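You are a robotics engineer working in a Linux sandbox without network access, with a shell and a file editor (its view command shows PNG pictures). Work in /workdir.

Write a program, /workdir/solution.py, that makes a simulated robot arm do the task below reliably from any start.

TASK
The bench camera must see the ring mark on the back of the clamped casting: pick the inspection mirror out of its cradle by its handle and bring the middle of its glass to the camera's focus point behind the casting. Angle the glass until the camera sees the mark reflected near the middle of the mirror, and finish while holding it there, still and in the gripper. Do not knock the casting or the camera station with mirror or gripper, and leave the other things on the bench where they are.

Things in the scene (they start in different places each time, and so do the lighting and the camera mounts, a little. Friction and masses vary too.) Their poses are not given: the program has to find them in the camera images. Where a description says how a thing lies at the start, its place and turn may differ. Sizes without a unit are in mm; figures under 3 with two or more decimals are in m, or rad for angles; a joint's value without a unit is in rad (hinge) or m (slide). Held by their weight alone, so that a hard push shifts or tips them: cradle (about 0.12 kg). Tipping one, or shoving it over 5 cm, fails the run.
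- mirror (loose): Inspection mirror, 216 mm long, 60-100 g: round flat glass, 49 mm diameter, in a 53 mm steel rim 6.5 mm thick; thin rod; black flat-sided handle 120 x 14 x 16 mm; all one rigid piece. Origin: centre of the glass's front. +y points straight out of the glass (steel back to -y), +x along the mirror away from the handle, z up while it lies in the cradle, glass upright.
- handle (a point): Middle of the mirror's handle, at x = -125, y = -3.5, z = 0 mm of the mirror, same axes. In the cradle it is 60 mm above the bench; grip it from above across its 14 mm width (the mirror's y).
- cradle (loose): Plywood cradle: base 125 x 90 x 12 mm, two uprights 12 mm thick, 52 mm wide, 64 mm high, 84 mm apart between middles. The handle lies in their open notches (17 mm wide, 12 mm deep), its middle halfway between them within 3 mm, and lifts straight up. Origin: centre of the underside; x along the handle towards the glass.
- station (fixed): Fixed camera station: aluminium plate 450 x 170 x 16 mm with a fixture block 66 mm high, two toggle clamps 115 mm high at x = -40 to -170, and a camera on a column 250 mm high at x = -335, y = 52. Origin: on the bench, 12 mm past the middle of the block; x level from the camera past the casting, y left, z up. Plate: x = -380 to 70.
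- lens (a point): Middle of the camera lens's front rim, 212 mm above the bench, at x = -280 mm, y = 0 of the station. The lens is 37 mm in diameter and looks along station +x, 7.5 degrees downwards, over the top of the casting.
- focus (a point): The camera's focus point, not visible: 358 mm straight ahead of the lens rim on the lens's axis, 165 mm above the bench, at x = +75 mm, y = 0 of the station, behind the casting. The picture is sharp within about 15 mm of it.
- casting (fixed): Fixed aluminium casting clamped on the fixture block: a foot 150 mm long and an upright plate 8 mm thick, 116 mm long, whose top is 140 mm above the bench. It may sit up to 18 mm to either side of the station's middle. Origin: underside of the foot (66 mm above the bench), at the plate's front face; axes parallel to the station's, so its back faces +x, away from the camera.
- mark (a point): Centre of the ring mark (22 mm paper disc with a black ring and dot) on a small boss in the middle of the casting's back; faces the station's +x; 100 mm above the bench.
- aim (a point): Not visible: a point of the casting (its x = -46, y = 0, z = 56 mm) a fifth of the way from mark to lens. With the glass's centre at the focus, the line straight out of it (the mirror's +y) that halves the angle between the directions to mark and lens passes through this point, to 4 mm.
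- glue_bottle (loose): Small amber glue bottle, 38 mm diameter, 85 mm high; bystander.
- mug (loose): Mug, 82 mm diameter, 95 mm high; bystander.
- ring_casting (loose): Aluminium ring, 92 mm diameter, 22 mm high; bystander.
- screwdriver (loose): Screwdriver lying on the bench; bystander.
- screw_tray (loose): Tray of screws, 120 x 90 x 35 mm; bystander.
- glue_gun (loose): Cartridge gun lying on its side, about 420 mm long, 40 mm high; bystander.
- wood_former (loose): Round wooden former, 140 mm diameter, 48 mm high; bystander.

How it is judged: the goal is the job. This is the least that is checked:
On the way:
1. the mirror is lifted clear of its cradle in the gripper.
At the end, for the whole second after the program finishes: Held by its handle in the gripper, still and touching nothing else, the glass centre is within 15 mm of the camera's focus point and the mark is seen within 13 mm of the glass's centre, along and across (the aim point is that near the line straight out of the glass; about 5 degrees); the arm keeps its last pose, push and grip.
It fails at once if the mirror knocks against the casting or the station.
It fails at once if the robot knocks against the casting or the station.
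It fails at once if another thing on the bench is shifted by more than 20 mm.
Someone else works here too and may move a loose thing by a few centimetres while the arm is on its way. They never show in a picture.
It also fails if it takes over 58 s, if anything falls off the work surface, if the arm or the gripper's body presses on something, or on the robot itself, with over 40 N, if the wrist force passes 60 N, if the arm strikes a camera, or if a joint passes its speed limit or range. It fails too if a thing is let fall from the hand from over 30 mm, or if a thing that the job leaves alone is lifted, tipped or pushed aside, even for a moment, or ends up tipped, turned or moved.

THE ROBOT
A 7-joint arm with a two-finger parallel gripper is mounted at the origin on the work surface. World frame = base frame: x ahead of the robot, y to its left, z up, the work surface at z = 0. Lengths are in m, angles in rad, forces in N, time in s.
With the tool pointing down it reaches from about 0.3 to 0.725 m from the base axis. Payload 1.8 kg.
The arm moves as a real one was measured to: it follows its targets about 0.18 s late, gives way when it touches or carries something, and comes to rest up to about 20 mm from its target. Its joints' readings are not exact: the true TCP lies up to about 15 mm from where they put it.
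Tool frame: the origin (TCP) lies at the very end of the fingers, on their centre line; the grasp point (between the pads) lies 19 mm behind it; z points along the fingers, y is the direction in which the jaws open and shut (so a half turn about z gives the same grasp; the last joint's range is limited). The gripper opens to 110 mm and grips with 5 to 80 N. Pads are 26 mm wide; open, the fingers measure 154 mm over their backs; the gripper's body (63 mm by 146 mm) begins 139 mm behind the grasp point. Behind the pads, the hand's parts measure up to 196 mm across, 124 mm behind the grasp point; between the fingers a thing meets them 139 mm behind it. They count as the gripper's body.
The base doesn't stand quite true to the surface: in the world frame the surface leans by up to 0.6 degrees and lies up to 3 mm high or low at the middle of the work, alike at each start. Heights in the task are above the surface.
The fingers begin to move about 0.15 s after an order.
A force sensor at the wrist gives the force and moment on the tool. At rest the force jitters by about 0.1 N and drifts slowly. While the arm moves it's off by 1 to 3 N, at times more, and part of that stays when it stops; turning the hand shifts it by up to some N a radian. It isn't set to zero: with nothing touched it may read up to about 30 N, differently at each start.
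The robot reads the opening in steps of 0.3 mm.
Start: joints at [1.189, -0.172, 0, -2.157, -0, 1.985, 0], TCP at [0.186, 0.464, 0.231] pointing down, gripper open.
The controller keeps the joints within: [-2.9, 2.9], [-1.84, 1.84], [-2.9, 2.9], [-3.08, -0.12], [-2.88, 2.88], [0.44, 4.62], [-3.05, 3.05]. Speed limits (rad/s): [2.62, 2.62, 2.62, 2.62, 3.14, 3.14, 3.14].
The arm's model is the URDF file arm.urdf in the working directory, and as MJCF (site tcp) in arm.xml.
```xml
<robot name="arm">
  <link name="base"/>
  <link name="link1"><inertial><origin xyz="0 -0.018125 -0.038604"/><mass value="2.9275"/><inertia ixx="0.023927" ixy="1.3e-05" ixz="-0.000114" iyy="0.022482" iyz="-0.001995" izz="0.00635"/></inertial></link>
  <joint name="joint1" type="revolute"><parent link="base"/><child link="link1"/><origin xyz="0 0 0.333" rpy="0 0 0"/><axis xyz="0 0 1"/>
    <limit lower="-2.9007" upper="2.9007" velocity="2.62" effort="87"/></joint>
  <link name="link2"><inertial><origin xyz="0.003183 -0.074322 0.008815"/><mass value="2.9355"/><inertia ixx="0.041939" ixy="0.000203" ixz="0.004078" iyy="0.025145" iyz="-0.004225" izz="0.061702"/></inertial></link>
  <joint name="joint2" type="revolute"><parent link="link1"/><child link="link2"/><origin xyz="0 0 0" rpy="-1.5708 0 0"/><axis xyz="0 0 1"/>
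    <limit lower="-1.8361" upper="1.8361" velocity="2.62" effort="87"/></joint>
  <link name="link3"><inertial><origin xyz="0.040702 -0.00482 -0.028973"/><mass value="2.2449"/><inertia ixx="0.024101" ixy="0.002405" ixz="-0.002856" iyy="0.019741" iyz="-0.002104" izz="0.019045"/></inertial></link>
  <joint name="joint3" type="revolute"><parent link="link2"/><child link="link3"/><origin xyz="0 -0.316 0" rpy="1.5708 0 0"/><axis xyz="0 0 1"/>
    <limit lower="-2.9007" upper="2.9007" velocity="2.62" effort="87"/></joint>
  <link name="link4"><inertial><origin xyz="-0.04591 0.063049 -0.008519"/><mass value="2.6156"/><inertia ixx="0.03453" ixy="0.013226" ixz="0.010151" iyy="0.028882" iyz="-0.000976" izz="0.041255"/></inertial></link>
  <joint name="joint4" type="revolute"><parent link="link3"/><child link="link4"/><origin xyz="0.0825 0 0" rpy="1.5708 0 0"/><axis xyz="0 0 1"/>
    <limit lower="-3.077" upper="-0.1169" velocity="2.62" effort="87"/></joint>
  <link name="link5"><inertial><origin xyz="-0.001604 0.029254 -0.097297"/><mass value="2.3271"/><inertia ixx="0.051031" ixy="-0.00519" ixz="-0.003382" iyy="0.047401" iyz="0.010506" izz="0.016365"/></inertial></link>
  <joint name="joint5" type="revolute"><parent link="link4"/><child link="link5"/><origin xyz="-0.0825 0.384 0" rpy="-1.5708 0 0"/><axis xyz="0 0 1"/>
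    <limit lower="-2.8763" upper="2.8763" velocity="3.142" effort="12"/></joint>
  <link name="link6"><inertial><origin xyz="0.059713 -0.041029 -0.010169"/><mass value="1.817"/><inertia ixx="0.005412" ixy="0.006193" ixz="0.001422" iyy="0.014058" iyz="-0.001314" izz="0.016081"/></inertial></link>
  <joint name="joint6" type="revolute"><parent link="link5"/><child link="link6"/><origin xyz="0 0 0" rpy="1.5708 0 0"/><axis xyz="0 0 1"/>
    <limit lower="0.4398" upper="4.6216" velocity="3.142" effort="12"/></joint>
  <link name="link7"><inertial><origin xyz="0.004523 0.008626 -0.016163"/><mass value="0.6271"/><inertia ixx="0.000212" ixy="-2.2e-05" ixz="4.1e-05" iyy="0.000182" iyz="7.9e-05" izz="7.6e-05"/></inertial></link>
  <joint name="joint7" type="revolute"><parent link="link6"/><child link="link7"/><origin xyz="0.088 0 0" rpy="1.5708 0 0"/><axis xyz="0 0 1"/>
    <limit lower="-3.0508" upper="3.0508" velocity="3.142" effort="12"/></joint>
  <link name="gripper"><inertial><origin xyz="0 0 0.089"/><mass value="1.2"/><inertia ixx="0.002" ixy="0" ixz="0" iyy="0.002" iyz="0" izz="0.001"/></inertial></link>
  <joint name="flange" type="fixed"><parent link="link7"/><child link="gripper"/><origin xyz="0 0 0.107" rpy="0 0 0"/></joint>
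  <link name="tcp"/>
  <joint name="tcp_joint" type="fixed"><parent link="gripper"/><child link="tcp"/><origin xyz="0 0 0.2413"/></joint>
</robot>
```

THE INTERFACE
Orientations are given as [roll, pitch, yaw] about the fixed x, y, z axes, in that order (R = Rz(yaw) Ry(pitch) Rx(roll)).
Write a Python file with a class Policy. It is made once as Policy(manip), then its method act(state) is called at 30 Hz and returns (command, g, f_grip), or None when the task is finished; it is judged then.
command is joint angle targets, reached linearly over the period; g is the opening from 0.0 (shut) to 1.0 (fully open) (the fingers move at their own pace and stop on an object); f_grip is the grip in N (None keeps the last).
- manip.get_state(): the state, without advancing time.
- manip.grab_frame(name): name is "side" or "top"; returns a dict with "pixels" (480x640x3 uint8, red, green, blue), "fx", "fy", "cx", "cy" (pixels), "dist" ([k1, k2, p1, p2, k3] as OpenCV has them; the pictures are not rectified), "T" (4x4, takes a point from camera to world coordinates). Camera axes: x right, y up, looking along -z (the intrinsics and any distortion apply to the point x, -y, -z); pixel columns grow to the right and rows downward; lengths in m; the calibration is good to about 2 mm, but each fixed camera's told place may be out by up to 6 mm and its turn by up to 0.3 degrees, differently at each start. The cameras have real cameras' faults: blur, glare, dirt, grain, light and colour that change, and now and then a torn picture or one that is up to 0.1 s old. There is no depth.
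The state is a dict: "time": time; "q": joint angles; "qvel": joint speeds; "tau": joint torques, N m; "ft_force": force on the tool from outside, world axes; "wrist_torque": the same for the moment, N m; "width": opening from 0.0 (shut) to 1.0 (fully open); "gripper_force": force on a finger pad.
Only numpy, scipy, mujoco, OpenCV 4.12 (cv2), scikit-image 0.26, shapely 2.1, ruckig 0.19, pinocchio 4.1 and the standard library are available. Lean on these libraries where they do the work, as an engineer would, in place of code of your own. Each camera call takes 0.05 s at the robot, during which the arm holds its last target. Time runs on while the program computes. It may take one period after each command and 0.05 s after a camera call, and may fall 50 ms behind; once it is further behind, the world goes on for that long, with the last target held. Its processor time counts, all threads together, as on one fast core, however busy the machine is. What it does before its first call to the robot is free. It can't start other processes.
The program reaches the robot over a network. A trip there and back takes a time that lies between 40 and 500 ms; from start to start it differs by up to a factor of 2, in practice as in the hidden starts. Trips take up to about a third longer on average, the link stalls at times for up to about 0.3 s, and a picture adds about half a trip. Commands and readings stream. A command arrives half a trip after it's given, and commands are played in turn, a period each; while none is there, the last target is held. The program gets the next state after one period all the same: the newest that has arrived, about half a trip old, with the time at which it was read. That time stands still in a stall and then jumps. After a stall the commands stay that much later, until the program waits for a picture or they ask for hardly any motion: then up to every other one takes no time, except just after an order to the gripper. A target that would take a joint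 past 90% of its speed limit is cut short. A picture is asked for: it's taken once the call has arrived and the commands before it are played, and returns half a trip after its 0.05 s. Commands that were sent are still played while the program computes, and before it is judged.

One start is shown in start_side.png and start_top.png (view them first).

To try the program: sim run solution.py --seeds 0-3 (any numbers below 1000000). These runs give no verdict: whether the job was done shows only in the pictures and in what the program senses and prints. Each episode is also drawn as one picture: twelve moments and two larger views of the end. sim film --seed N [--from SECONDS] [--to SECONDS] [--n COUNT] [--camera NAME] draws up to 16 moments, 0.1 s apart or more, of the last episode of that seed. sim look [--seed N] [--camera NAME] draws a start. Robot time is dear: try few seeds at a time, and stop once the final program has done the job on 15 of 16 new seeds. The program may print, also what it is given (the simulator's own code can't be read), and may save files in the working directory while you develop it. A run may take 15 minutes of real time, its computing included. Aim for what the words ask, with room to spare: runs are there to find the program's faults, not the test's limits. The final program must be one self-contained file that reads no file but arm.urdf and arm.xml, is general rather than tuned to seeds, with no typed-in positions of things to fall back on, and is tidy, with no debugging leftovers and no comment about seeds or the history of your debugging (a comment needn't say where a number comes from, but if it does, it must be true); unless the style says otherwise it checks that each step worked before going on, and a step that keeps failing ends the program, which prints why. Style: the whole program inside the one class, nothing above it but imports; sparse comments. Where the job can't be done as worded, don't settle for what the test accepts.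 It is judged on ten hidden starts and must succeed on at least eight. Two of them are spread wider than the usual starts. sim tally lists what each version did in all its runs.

View /workdir/start_side.png

View /workdir/start_top.png

```bash
cd /workdir; ls -la; cat arm.xml; sim --help; sim run --help; nproc; python -V
```

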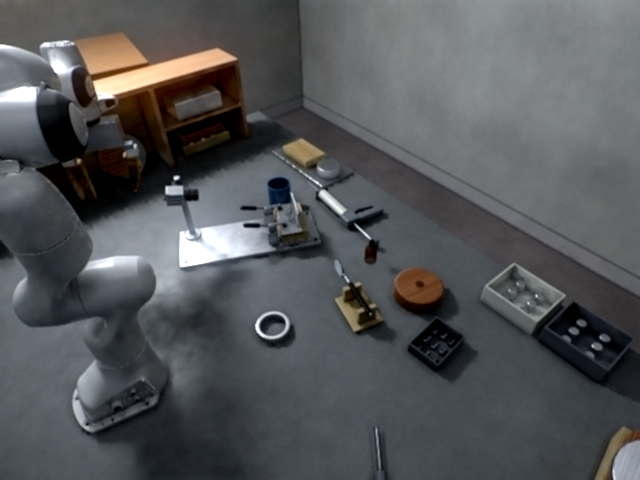

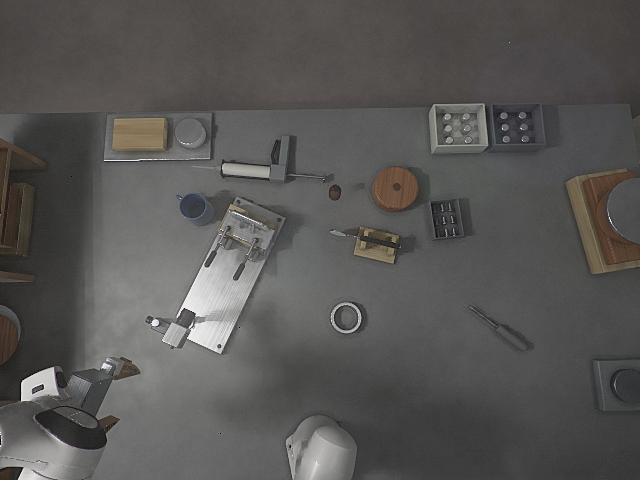

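```text
total 776
drwxr-xr-x  3 agent agent   4096 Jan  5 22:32 .
drwxr-xr-x 23 root  root    4096 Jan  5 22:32 ..
-rw-r--r--  1 agent agent   3548 Jan  1  1970 arm.urdf
-rw-r--r--  1 agent agent   2521 Jan  1  1970 arm.xml
drwxr-xr-x  2 agent agent   4096 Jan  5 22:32 pics
-rw-r--r--  1 agent agent 361591 Jan  1  1970 start_side.png
-rw-r--r--  1 agent agent 407385 Jan  1  1970 start_top.png
<mujoco model="arm">
  <compiler angle="radian" eulerseq="XYZ"/>
  <worldbody>
    <body name="link1" pos="0 0 0.333" euler="0 0 0">
      <joint name="joint1" axis="0 0 1" range="-2.9007 2.9007" armature="0.187"/>
      <inertial pos="0 -0.018125 -0.038604" mass="2.9275" fullinertia="0.023927 0.022482 0.00635 1.3e-05 -0.000114 -0.001995"/>
      <body name="link2" pos="0 0 0" euler="-1.5708 0 0">
        <joint name="joint2" axis="0 0 1" range="-1.8361 1.8361" armature="0.0886"/>
        <inertial pos="0.003183 -0.074322 0.008815" mass="2.9355" fullinertia="0.041939 0.025145 0.061702 0.000203 0.004078 -0.004225"/>
        <body name="link3" pos="0 -0.316 0" euler="1.5708 0 0">
          <joint name="joint3" axis="0 0 1" range="-2.9007 2.9007" armature="0.0942"/>
          <inertial pos="0.040702 -0.00482 -0.028973" mass="2.2449" fullinertia="0.024101 0.019741 0.019045 0.002405 -0.002856 -0.002104"/>
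          <body name="link4" pos="0.0825 0 0" euler="1.5708 0 0">
            <joint name="joint4" axis="0 0 1" range="-3.077 -0.1169" armature="0.119"/>
            <inertial pos="-0.04591 0.063049 -0.008519" mass="2.6156" fullinertia="0.03453 0.028882 0.041255 0.013226 0.010151 -0.000976"/>
            <body name="link5" pos="-0.0825 0.384 0" euler="-1.5708 0 0">
              <joint name="joint5" axis="0 0 1" range="-2.8763 2.8763" armature="0.0706"/>
              <inertial pos="-0.001604 0.029254 -0.097297" mass="2.3271" fullinertia="0.051031 0.047401 0.016365 -0.00519 -0.003382 0.010506"/>
              <body name="link6" pos="0 0 0" euler="1.5708 0 0">
                <joint name="joint6" axis="0 0 1" range="0.4398 4.6216" armature="0.0382"/>
                <inertial pos="0.059713 -0.041029 -0.010169" mass="1.817" fullinertia="0.005412 0.014058 0.016081 0.006193 0.001422 -0.001314"/>
                <body name="link7" pos="0.088 0 0" euler="1.5708 0 0">
                  <joint name="joint7" axis="0 0 1" range="-3.0508 3.0508" armature="0.0348"/>
                  <inertial pos="0.004523 0.008626 -0.016163" mass="0.6271" fullinertia="0.000212 0.000182 7.6e-05 -2.2e-05 4.1e-05 7.9e-05"/>
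                  <body name="gripper" pos="0 0 0.107" euler="0 0 0">
                    <inertial pos="0 0 0.089" mass="1.2" diaginertia="0.002 0.002 0.001"/>
                    <site name="tcp" pos="0 0 0.2413"/>
                  </body>
                </body>
              </body>
            </body>
          </body>
        </body>
      </body>
    </body>
  </worldbody>
</mujoco>usage: sim [-h] {run,look,film,tally} ...

positional arguments:
  {run,look,film,tally}

options:
  -h, --help            show this help message and exit
usage: sim run [-h] [--seeds SEEDS] [--film] program

positional arguments:
  program

options:
  -h, --help     show this help message and exit
  --seeds SEEDS
  --film
4
Python 3.13.15
```

```bash
cd /workdir; sim look --help; sim film --help; sim tally; sim look --seed 1; ls pics
mkdir -p dev data; cat > dev/grab.py <<'E'
import numpy as np, pickle, time, os
class Policy:
    def __init__(s, m):
        s.m=m
    def act(s, st):
        print(st)
        fr=[]
        for i in range(3):
            for n in ("top","side"):
                f=s.m.grab_frame(n); fr.append((n,f)); print(n, s.m.get_state()['time'])
        for n,f in fr[:2]: print({k:v for k,v in f.items() if k!='pixels'})
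        pickle.dump(fr,open('/workdir/data/g_%d.pkl'%int(time.time()*1000),'wb'))
        return None
E
sim run dev/grab.py --seeds 0-1; ls data pics
```

```text
usage: sim look [-h] [--seed SEED] [--camera CAMERA]

options:
  -h, --help       show this help message and exit
  --seed SEED
  --camera CAMERA
usage: sim film [-h] [--seed SEED] [--from START] [--to STOP] [--n N]
                [--camera CAMERA]

options:
  -h, --help       show this help message and exit
  --seed SEED
  --from START
  --to STOP
  --n N
  --camera CAMERA
no runs yet
picture: /workdir/pics/look_1.png
look_1.png
seed 0: ran (2.78 s)
  peaks (forces smoothed over 0.04 s; joint_speed as a share of its limit): {'wrist_N': 0.08, 'joint_speed': 0.0}
  printed:
    {'time': 0.0, 'q': array([ 1.18899845e+00, -1.66106602e-01, -4.80330954e-05, -2.15642029e+00,
           -8.97214850e-08,  1.98491907e+00,  3.12983185e-06]), 'qvel': array([-7.98191341e-04, -2.82666545e-04, -9.22894176e-04, -1.19617871e-04,
            5.15891551e-05,  1.09747725e-03,  1.33333120e-04]), 'tau': array([ 9.43082306e-02, -2.78677748e+01, -3.87314789e-02,  2.55484294e+01,
            7.59596489e-01,  2.71590450e+00,  2.51600258e-02]), 'ft_force': array([  6.91244402,  13.37054643, -22.40107583]), 'wrist_torque': array([ 0.33284449, -0.4247718 , -0.15228094]), 'gripper_force': 0.0, 'width': 1.0004524886877828}
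    top 0.175
    side 0.4333
    top 0.675
    side 0.95
    top 1.2
    side 1.425
    {'fx': 412.52, 'fy': 412.52, 'cx': 319.5, 'cy': 239.5, 'dist': array([-0.,  0.,  0.,  0.,  0.]), 'T': array([[-0.00729143,  0.97962946, -0.20068125,  0.35075023],
           [-0.99996939, -0.00657319,  0.00424516, -0.0191192 ],
           [ 0.00283957,  0.20070606,  0.97964739,  1.25881268],
           [ 0.        ,  0.        ,  0.        ,  1.        ]])}
    {'fx': 436.02666666666664, 'fy': 436.02666666666664, 'cx': 319.5, 'cy': 239.5, 'dist': array([-0.05,  0.06,  0.  ,  0.  ,  0.  ]), 'T': array([[ 0.78138463,  0.40751402, -0.47262076,  0.0120826 ],
           [-0.62398024,  0.521501  , -0.58196681, -0.7235791 ],
           [ 0.00931256,  0.74964593,  0.66177356,  0.93434799],
           [ 0.        ,  0.        ,  0.        ,  1.        ]])}
seed 1: ran (2.53 s)
  peaks (forces smoothed over 0.04 s; joint_speed as a share of its limit): {'wrist_N': 0.08, 'joint_speed': 0.0}
  printed:
    {'time': 0.0, 'q': array([ 1.18900034e+00, -1.66104877e-01, -5.06580877e-05, -2.15642216e+00,
            4.41996565e-07,  1.98492405e+00, -5.90611610e-07]), 'qvel': array([-7.00524797e-04, -3.46284900e-05,  3.51355591e-04,  4.58172619e-04,
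            1.35426775e-04,  5.90511637e-04,  3.24679684e-04]), 'tau': array([ 9.48959241e-02, -2.78634018e+01, -3.66292194e-02,  2.55536349e+01,
            7.63491900e-01,  2.71758404e+00,  2.50915564e-02]), 'ft_force': array([  2.01453189, -12.68605014,  -5.77478848]), 'wrist_torque': array([-0.14276236,  0.0425856 , -0.15588915]), 'gripper_force': 0.0, 'width': 1.0004524886877828}
    top 0.15
    side 0.35
    top 0.5583
    side 0.7583
    top 0.9667
    side 1.1833
    {'fx': 412.52, 'fy': 412.52, 'cx': 319.5, 'cy': 239.5, 'dist': array([-0.,  0.,  0.,  0.,  0.]), 'T': array([[-4.11154064e-02,  9.77128481e-01, -2.08637135e-01,
             3.33177040e-01],
           [-9.99119665e-01, -4.19488881e-02,  4.30209866e-04,
            -8.52163761e-03],
           [-8.33172552e-03,  2.08471153e-01,  9.77993027e-01,
             1.27980346e+00],
           [ 0.00000000e+00,  0.00000000e+00,  0.00000000e+00,
             1.00000000e+00]])}
    {'fx': 436.02666666666664, 'fy': 436.02666666666664, 'cx': 319.5, 'cy': 239.5, 'dist': array([-0.05,  0.06,  0.  ,  0.  ,  0.  ]), 'T': array([[ 0.76614604,  0.44028753, -0.46815289,  0.01160326],
           [-0.64244383,  0.50552633, -0.57594188, -0.70923306],
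           [-0.01691642,  0.74201753,  0.67016701,  0.94874782],
           [ 0.        ,  0.        ,  0.        ,  1.        ]])}
2 run
data:
g_1799188413644.pkl
g_1799188414450.pkl

pics:
look_1.png
```

```bash
cd /workdir; for s in 2 3 4 5 6 7 8 9; do sim look --seed $s --camera top; done; ls pics; python -c "
import cv2
print(cv2.imread('pics/look_1.png').shape)
a=cv2.imread('start_top.png');b=cv2.imread('start_side.png')
cv2.imwrite('data/a.png',cv2.resize(a[180:370,130:420],None,fx=5,fy=5,interpolation=cv2.INTER_CUBIC))
cv2.imwrite('data/b.png',cv2.resize(b[160:350,150:410],None,fx=5,fy=5,interpolation=cv2.INTER_CUBIC))"
```

View /workdir/data/a.png

View /workdir/data/b.png

View /workdir/pics/look_1.png

```text
picture: /workdir/pics/look_2.png
picture: /workdir/pics/look_3.png
picture: /workdir/pics/look_4.png
picture: /workdir/pics/look_5.png
picture: /workdir/pics/look_6.png
picture: /workdir/pics/look_7.png
picture: /workdir/pics/look_8.png
picture: /workdir/pics/look_9.png
look_1.png
look_2.png
look_3.png
look_4.png
look_5.png
look_6.png
look_7.png
look_8.png
look_9.png
(480, 640, 3)
```

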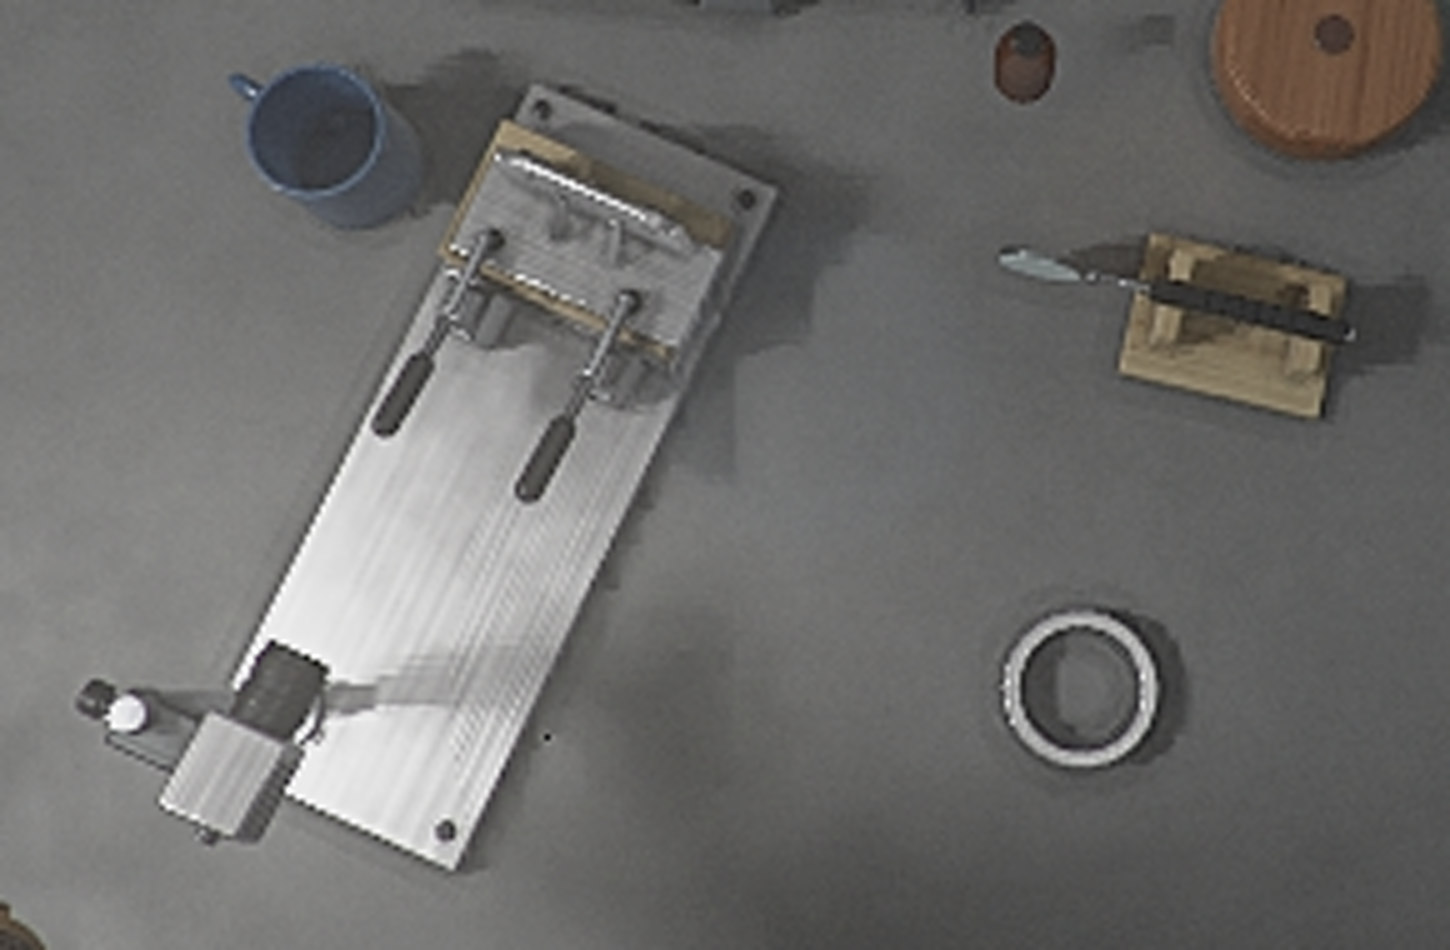

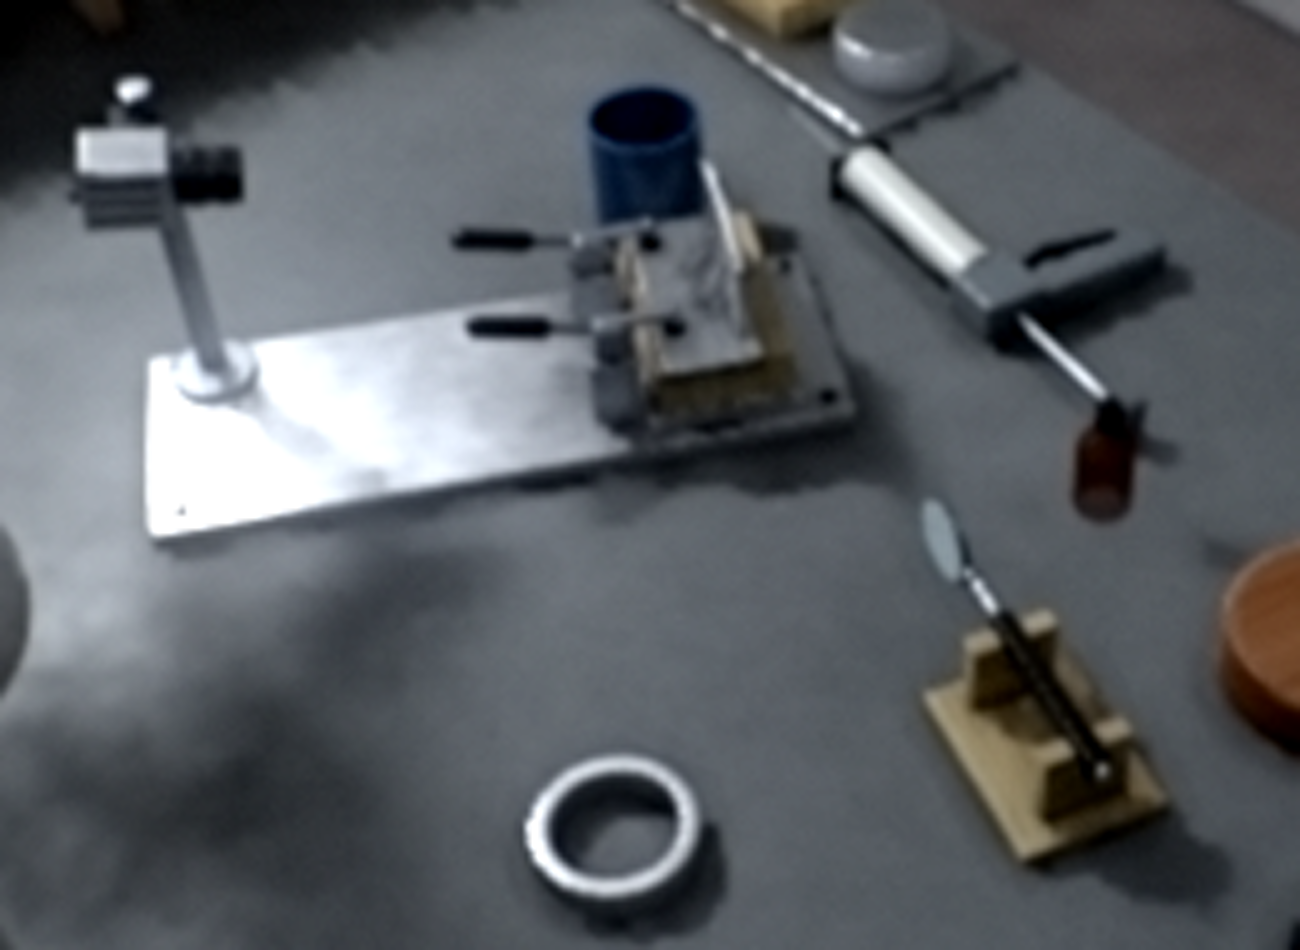

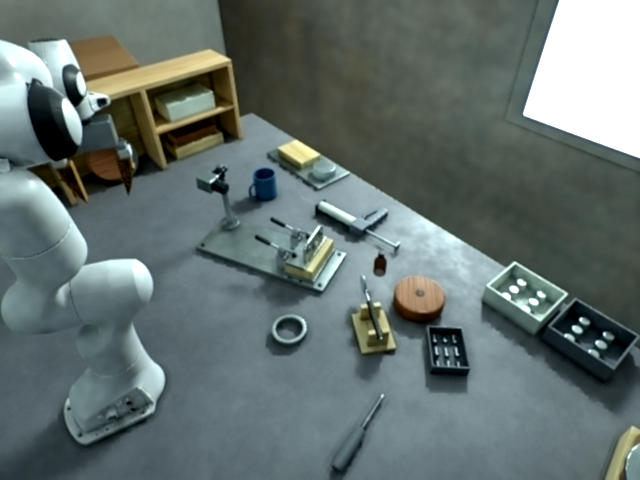

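```bash
cd /workdir; python -c "
import cv2,numpy as np
ims=[cv2.resize(cv2.imread(f'pics/look_{s}.png')[110:410,80:500],None,fx=1.5,fy=1.5,interpolation=cv2.INTER_CUBIC) for s in range(2,10)]
ims.append(ims[0]*0)
cv2.imwrite('data/a.png',np.vstack([np.hstack(ims[i:i+3]) for i in (0,3,6)]))"
for s in 2 3 4 5 6 7 8 9; do cp pics/look_$s.png data/look_top_$s.png; sim look --seed $s --camera side;  cp pics/look_$s.png data/look_side_$s.png; done
python -c "
import cv2,numpy as np
ims=[cv2.resize(cv2.imread(f'pics/look_{s}.png')[110:410,80:500],None,fx=1.5,fy=1.5,interpolation=cv2.INTER_CUBIC) for s in range(2,10)]
ims.append(ims[0]*0)
cv2.imwrite('data/b.png',np.vstack([np.hstack(ims[i:i+3]) for i in (0,3,6)]))"; sim tally
```

View /workdir/data/a.png

View /workdir/data/b.png

```text
picture: /workdir/pics/look_10.png
picture: /workdir/pics/look_11.png
picture: /workdir/pics/look_12.png
picture: /workdir/pics/look_13.png
picture: /workdir/pics/look_14.png
picture: /workdir/pics/look_15.png
picture: /workdir/pics/look_16.png
picture: /workdir/pics/look_17.png
version 1, dev/grab.py: 2 runs, on seeds 0-1; peak wrist force 0 N, highest fall 0 mm, largest shift of a thing to be left alone 0 mm
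The program as it stands hasn't run.
```

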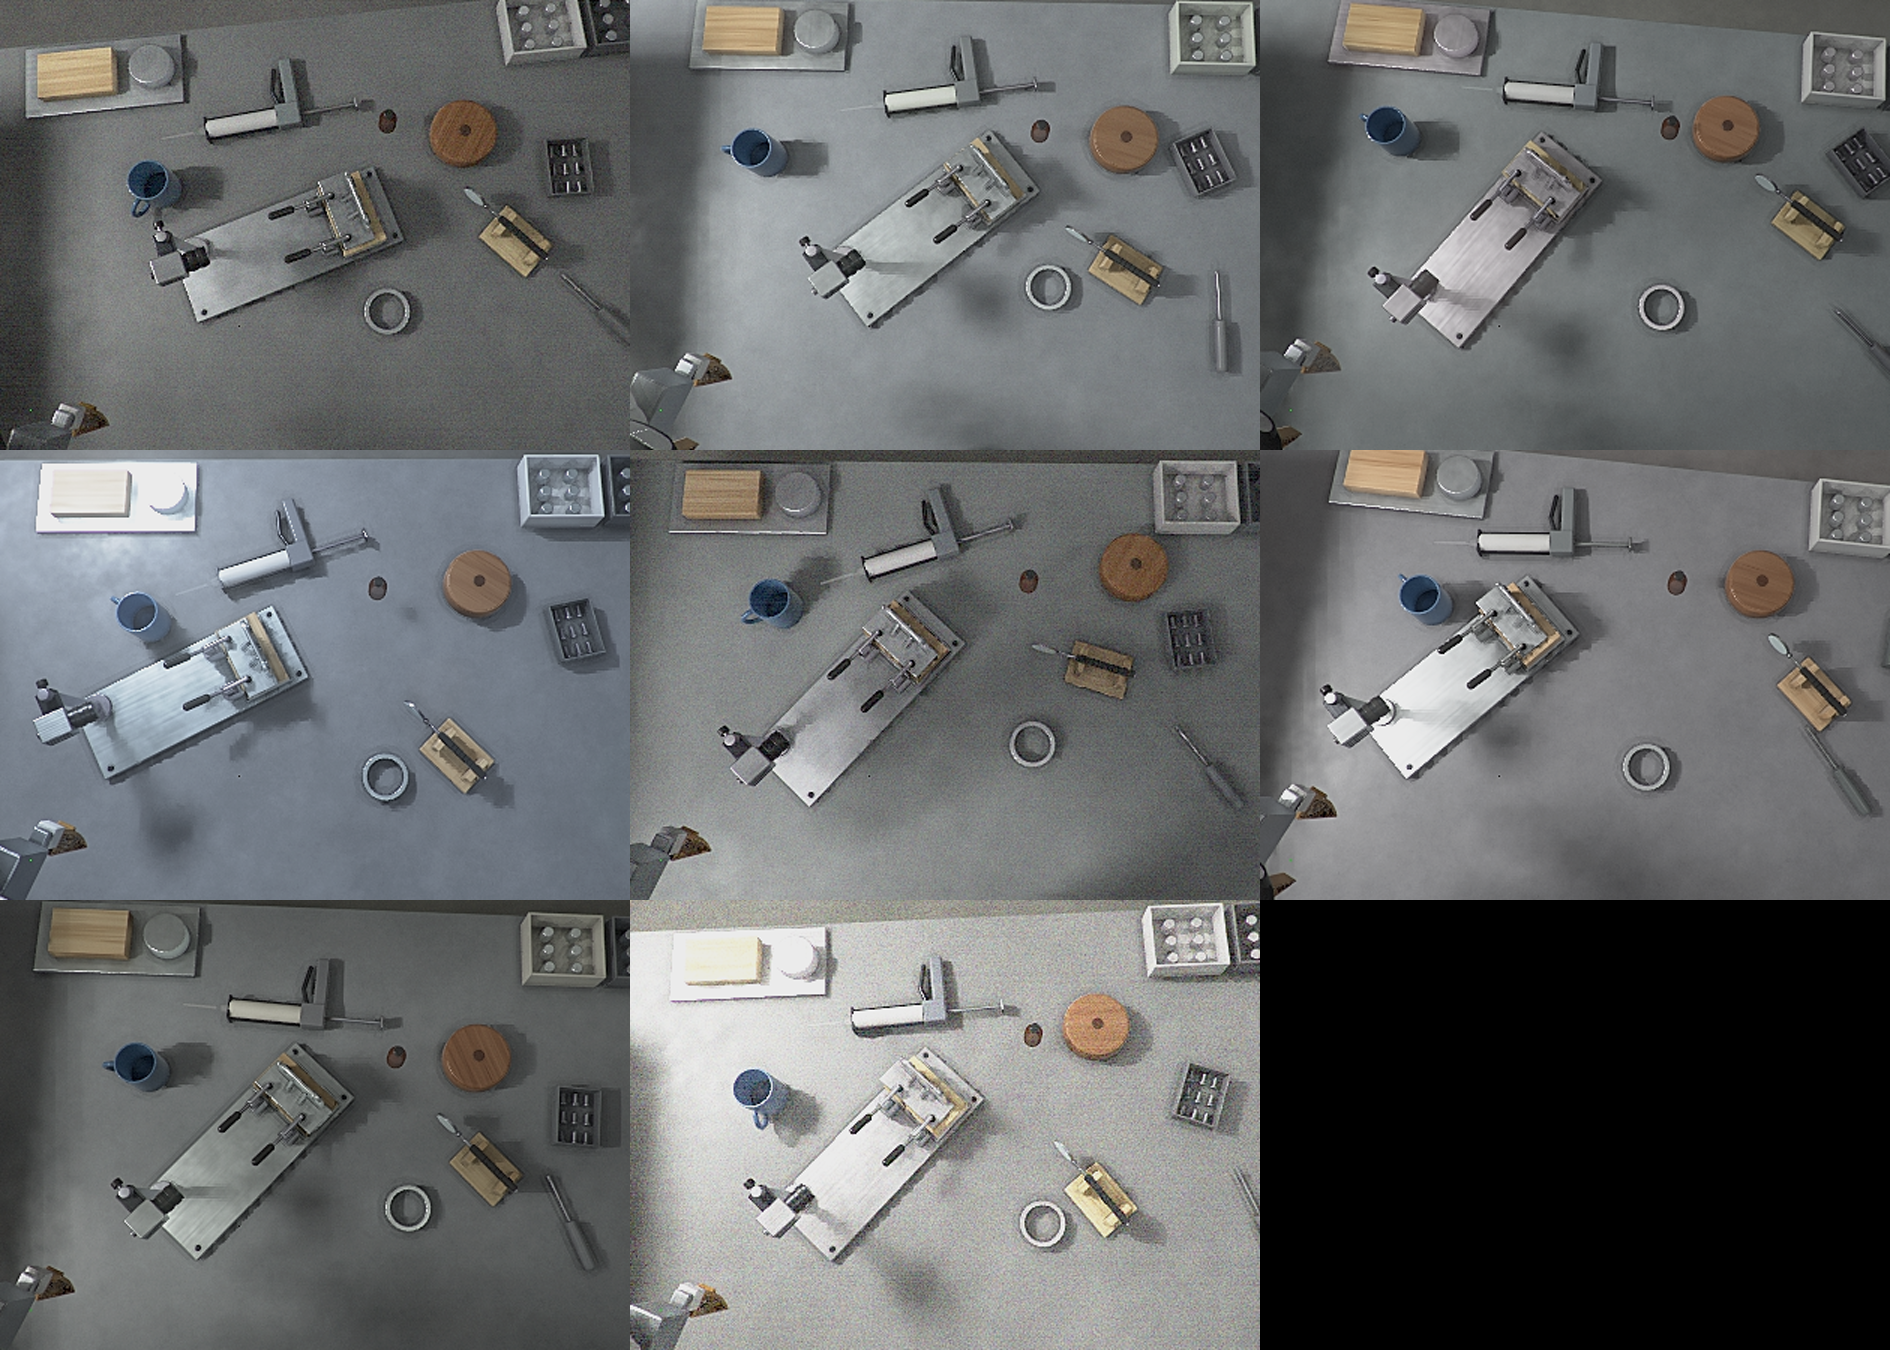

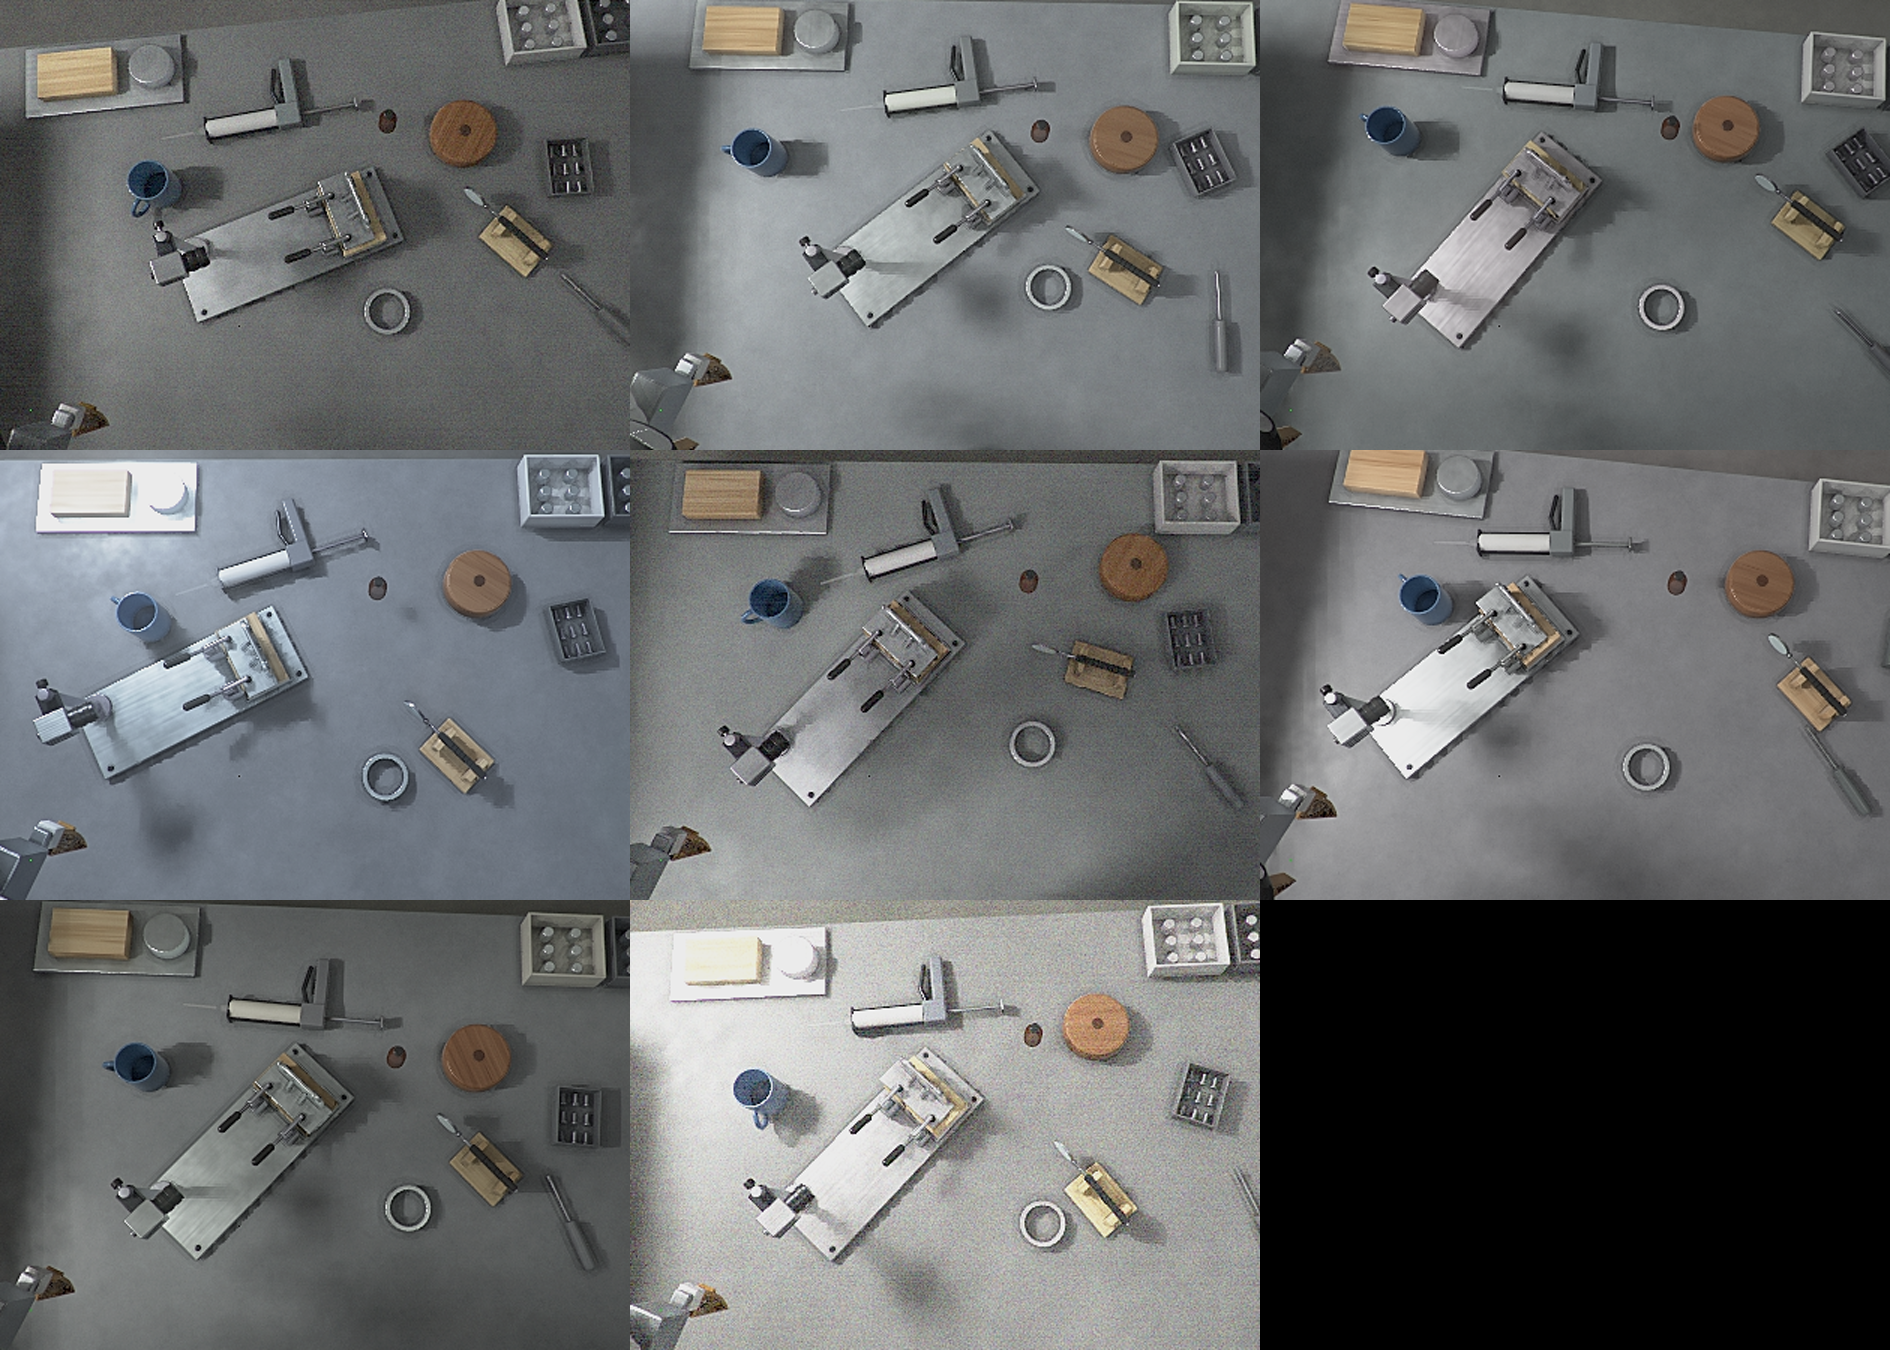

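```bash
cd /workdir; rm data/look_*; python -c "
import cv2,numpy as np
ims=[cv2.resize(cv2.imread(f'pics/look_{s}.png')[110:410,80:500],None,fx=1.5,fy=1.5,interpolation=cv2.INTER_CUBIC) for s in range(10,18)]
ims.append(ims[0]*0)
cv2.imwrite('data/b.png',np.vstack([np.hstack(ims[i:i+3]) for i in (0,3,6)]))"
sed -i '/print(st)/d; /for n,f in fr/d; s/; print(n, s.m.get_state.*//' dev/grab.py
sim run dev/grab.py --seeds 2-9; i=0; for f in $(ls data/g_*.pkl|sort); do mv $f data/s$i.pkl; i=$((i+1)); done; ls data; sim look --camera foo
```

View /workdir/data/b.png

```text
seed 2: ran (2.81 s)
  peaks (forces smoothed over 0.04 s; joint_speed as a share of its limit): {'wrist_N': 0.08, 'joint_speed': 0.0}
seed 3: ran (2.93 s)
  peaks (forces smoothed over 0.04 s; joint_speed as a share of its limit): {'wrist_N': 0.08, 'joint_speed': 0.0}
seed 4: ran (3.08 s)
  peaks (forces smoothed over 0.04 s; joint_speed as a share of its limit): {'wrist_N': 0.08, 'joint_speed': 0.0}
seed 5: ran (3.13 s)
  peaks (forces smoothed over 0.04 s; joint_speed as a share of its limit): {'wrist_N': 0.08, 'joint_speed': 0.0}
seed 6: ran (2.68 s)
  peaks (forces smoothed over 0.04 s; joint_speed as a share of its limit): {'wrist_N': 0.08, 'joint_speed': 0.0}
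seed 7: ran (2.48 s)
  peaks (forces smoothed over 0.04 s; joint_speed as a share of its limit): {'wrist_N': 0.08, 'joint_speed': 0.0}
seed 8: ran (3.24 s)
  peaks (forces smoothed over 0.04 s; joint_speed as a share of its limit): {'wrist_N': 0.08, 'joint_speed': 0.0}
seed 9: ran (2.6 s)
  peaks (forces smoothed over 0.04 s; joint_speed as a share of its limit): {'wrist_N': 0.08, 'joint_speed': 0.0}
8 run
a.png
b.png
s0.pkl
s1.pkl
s2.pkl
s3.pkl
s4.pkl
s5.pkl
s6.pkl
s7.pkl
s8.pkl
s9.pkl
refused: cameras: side, top
```

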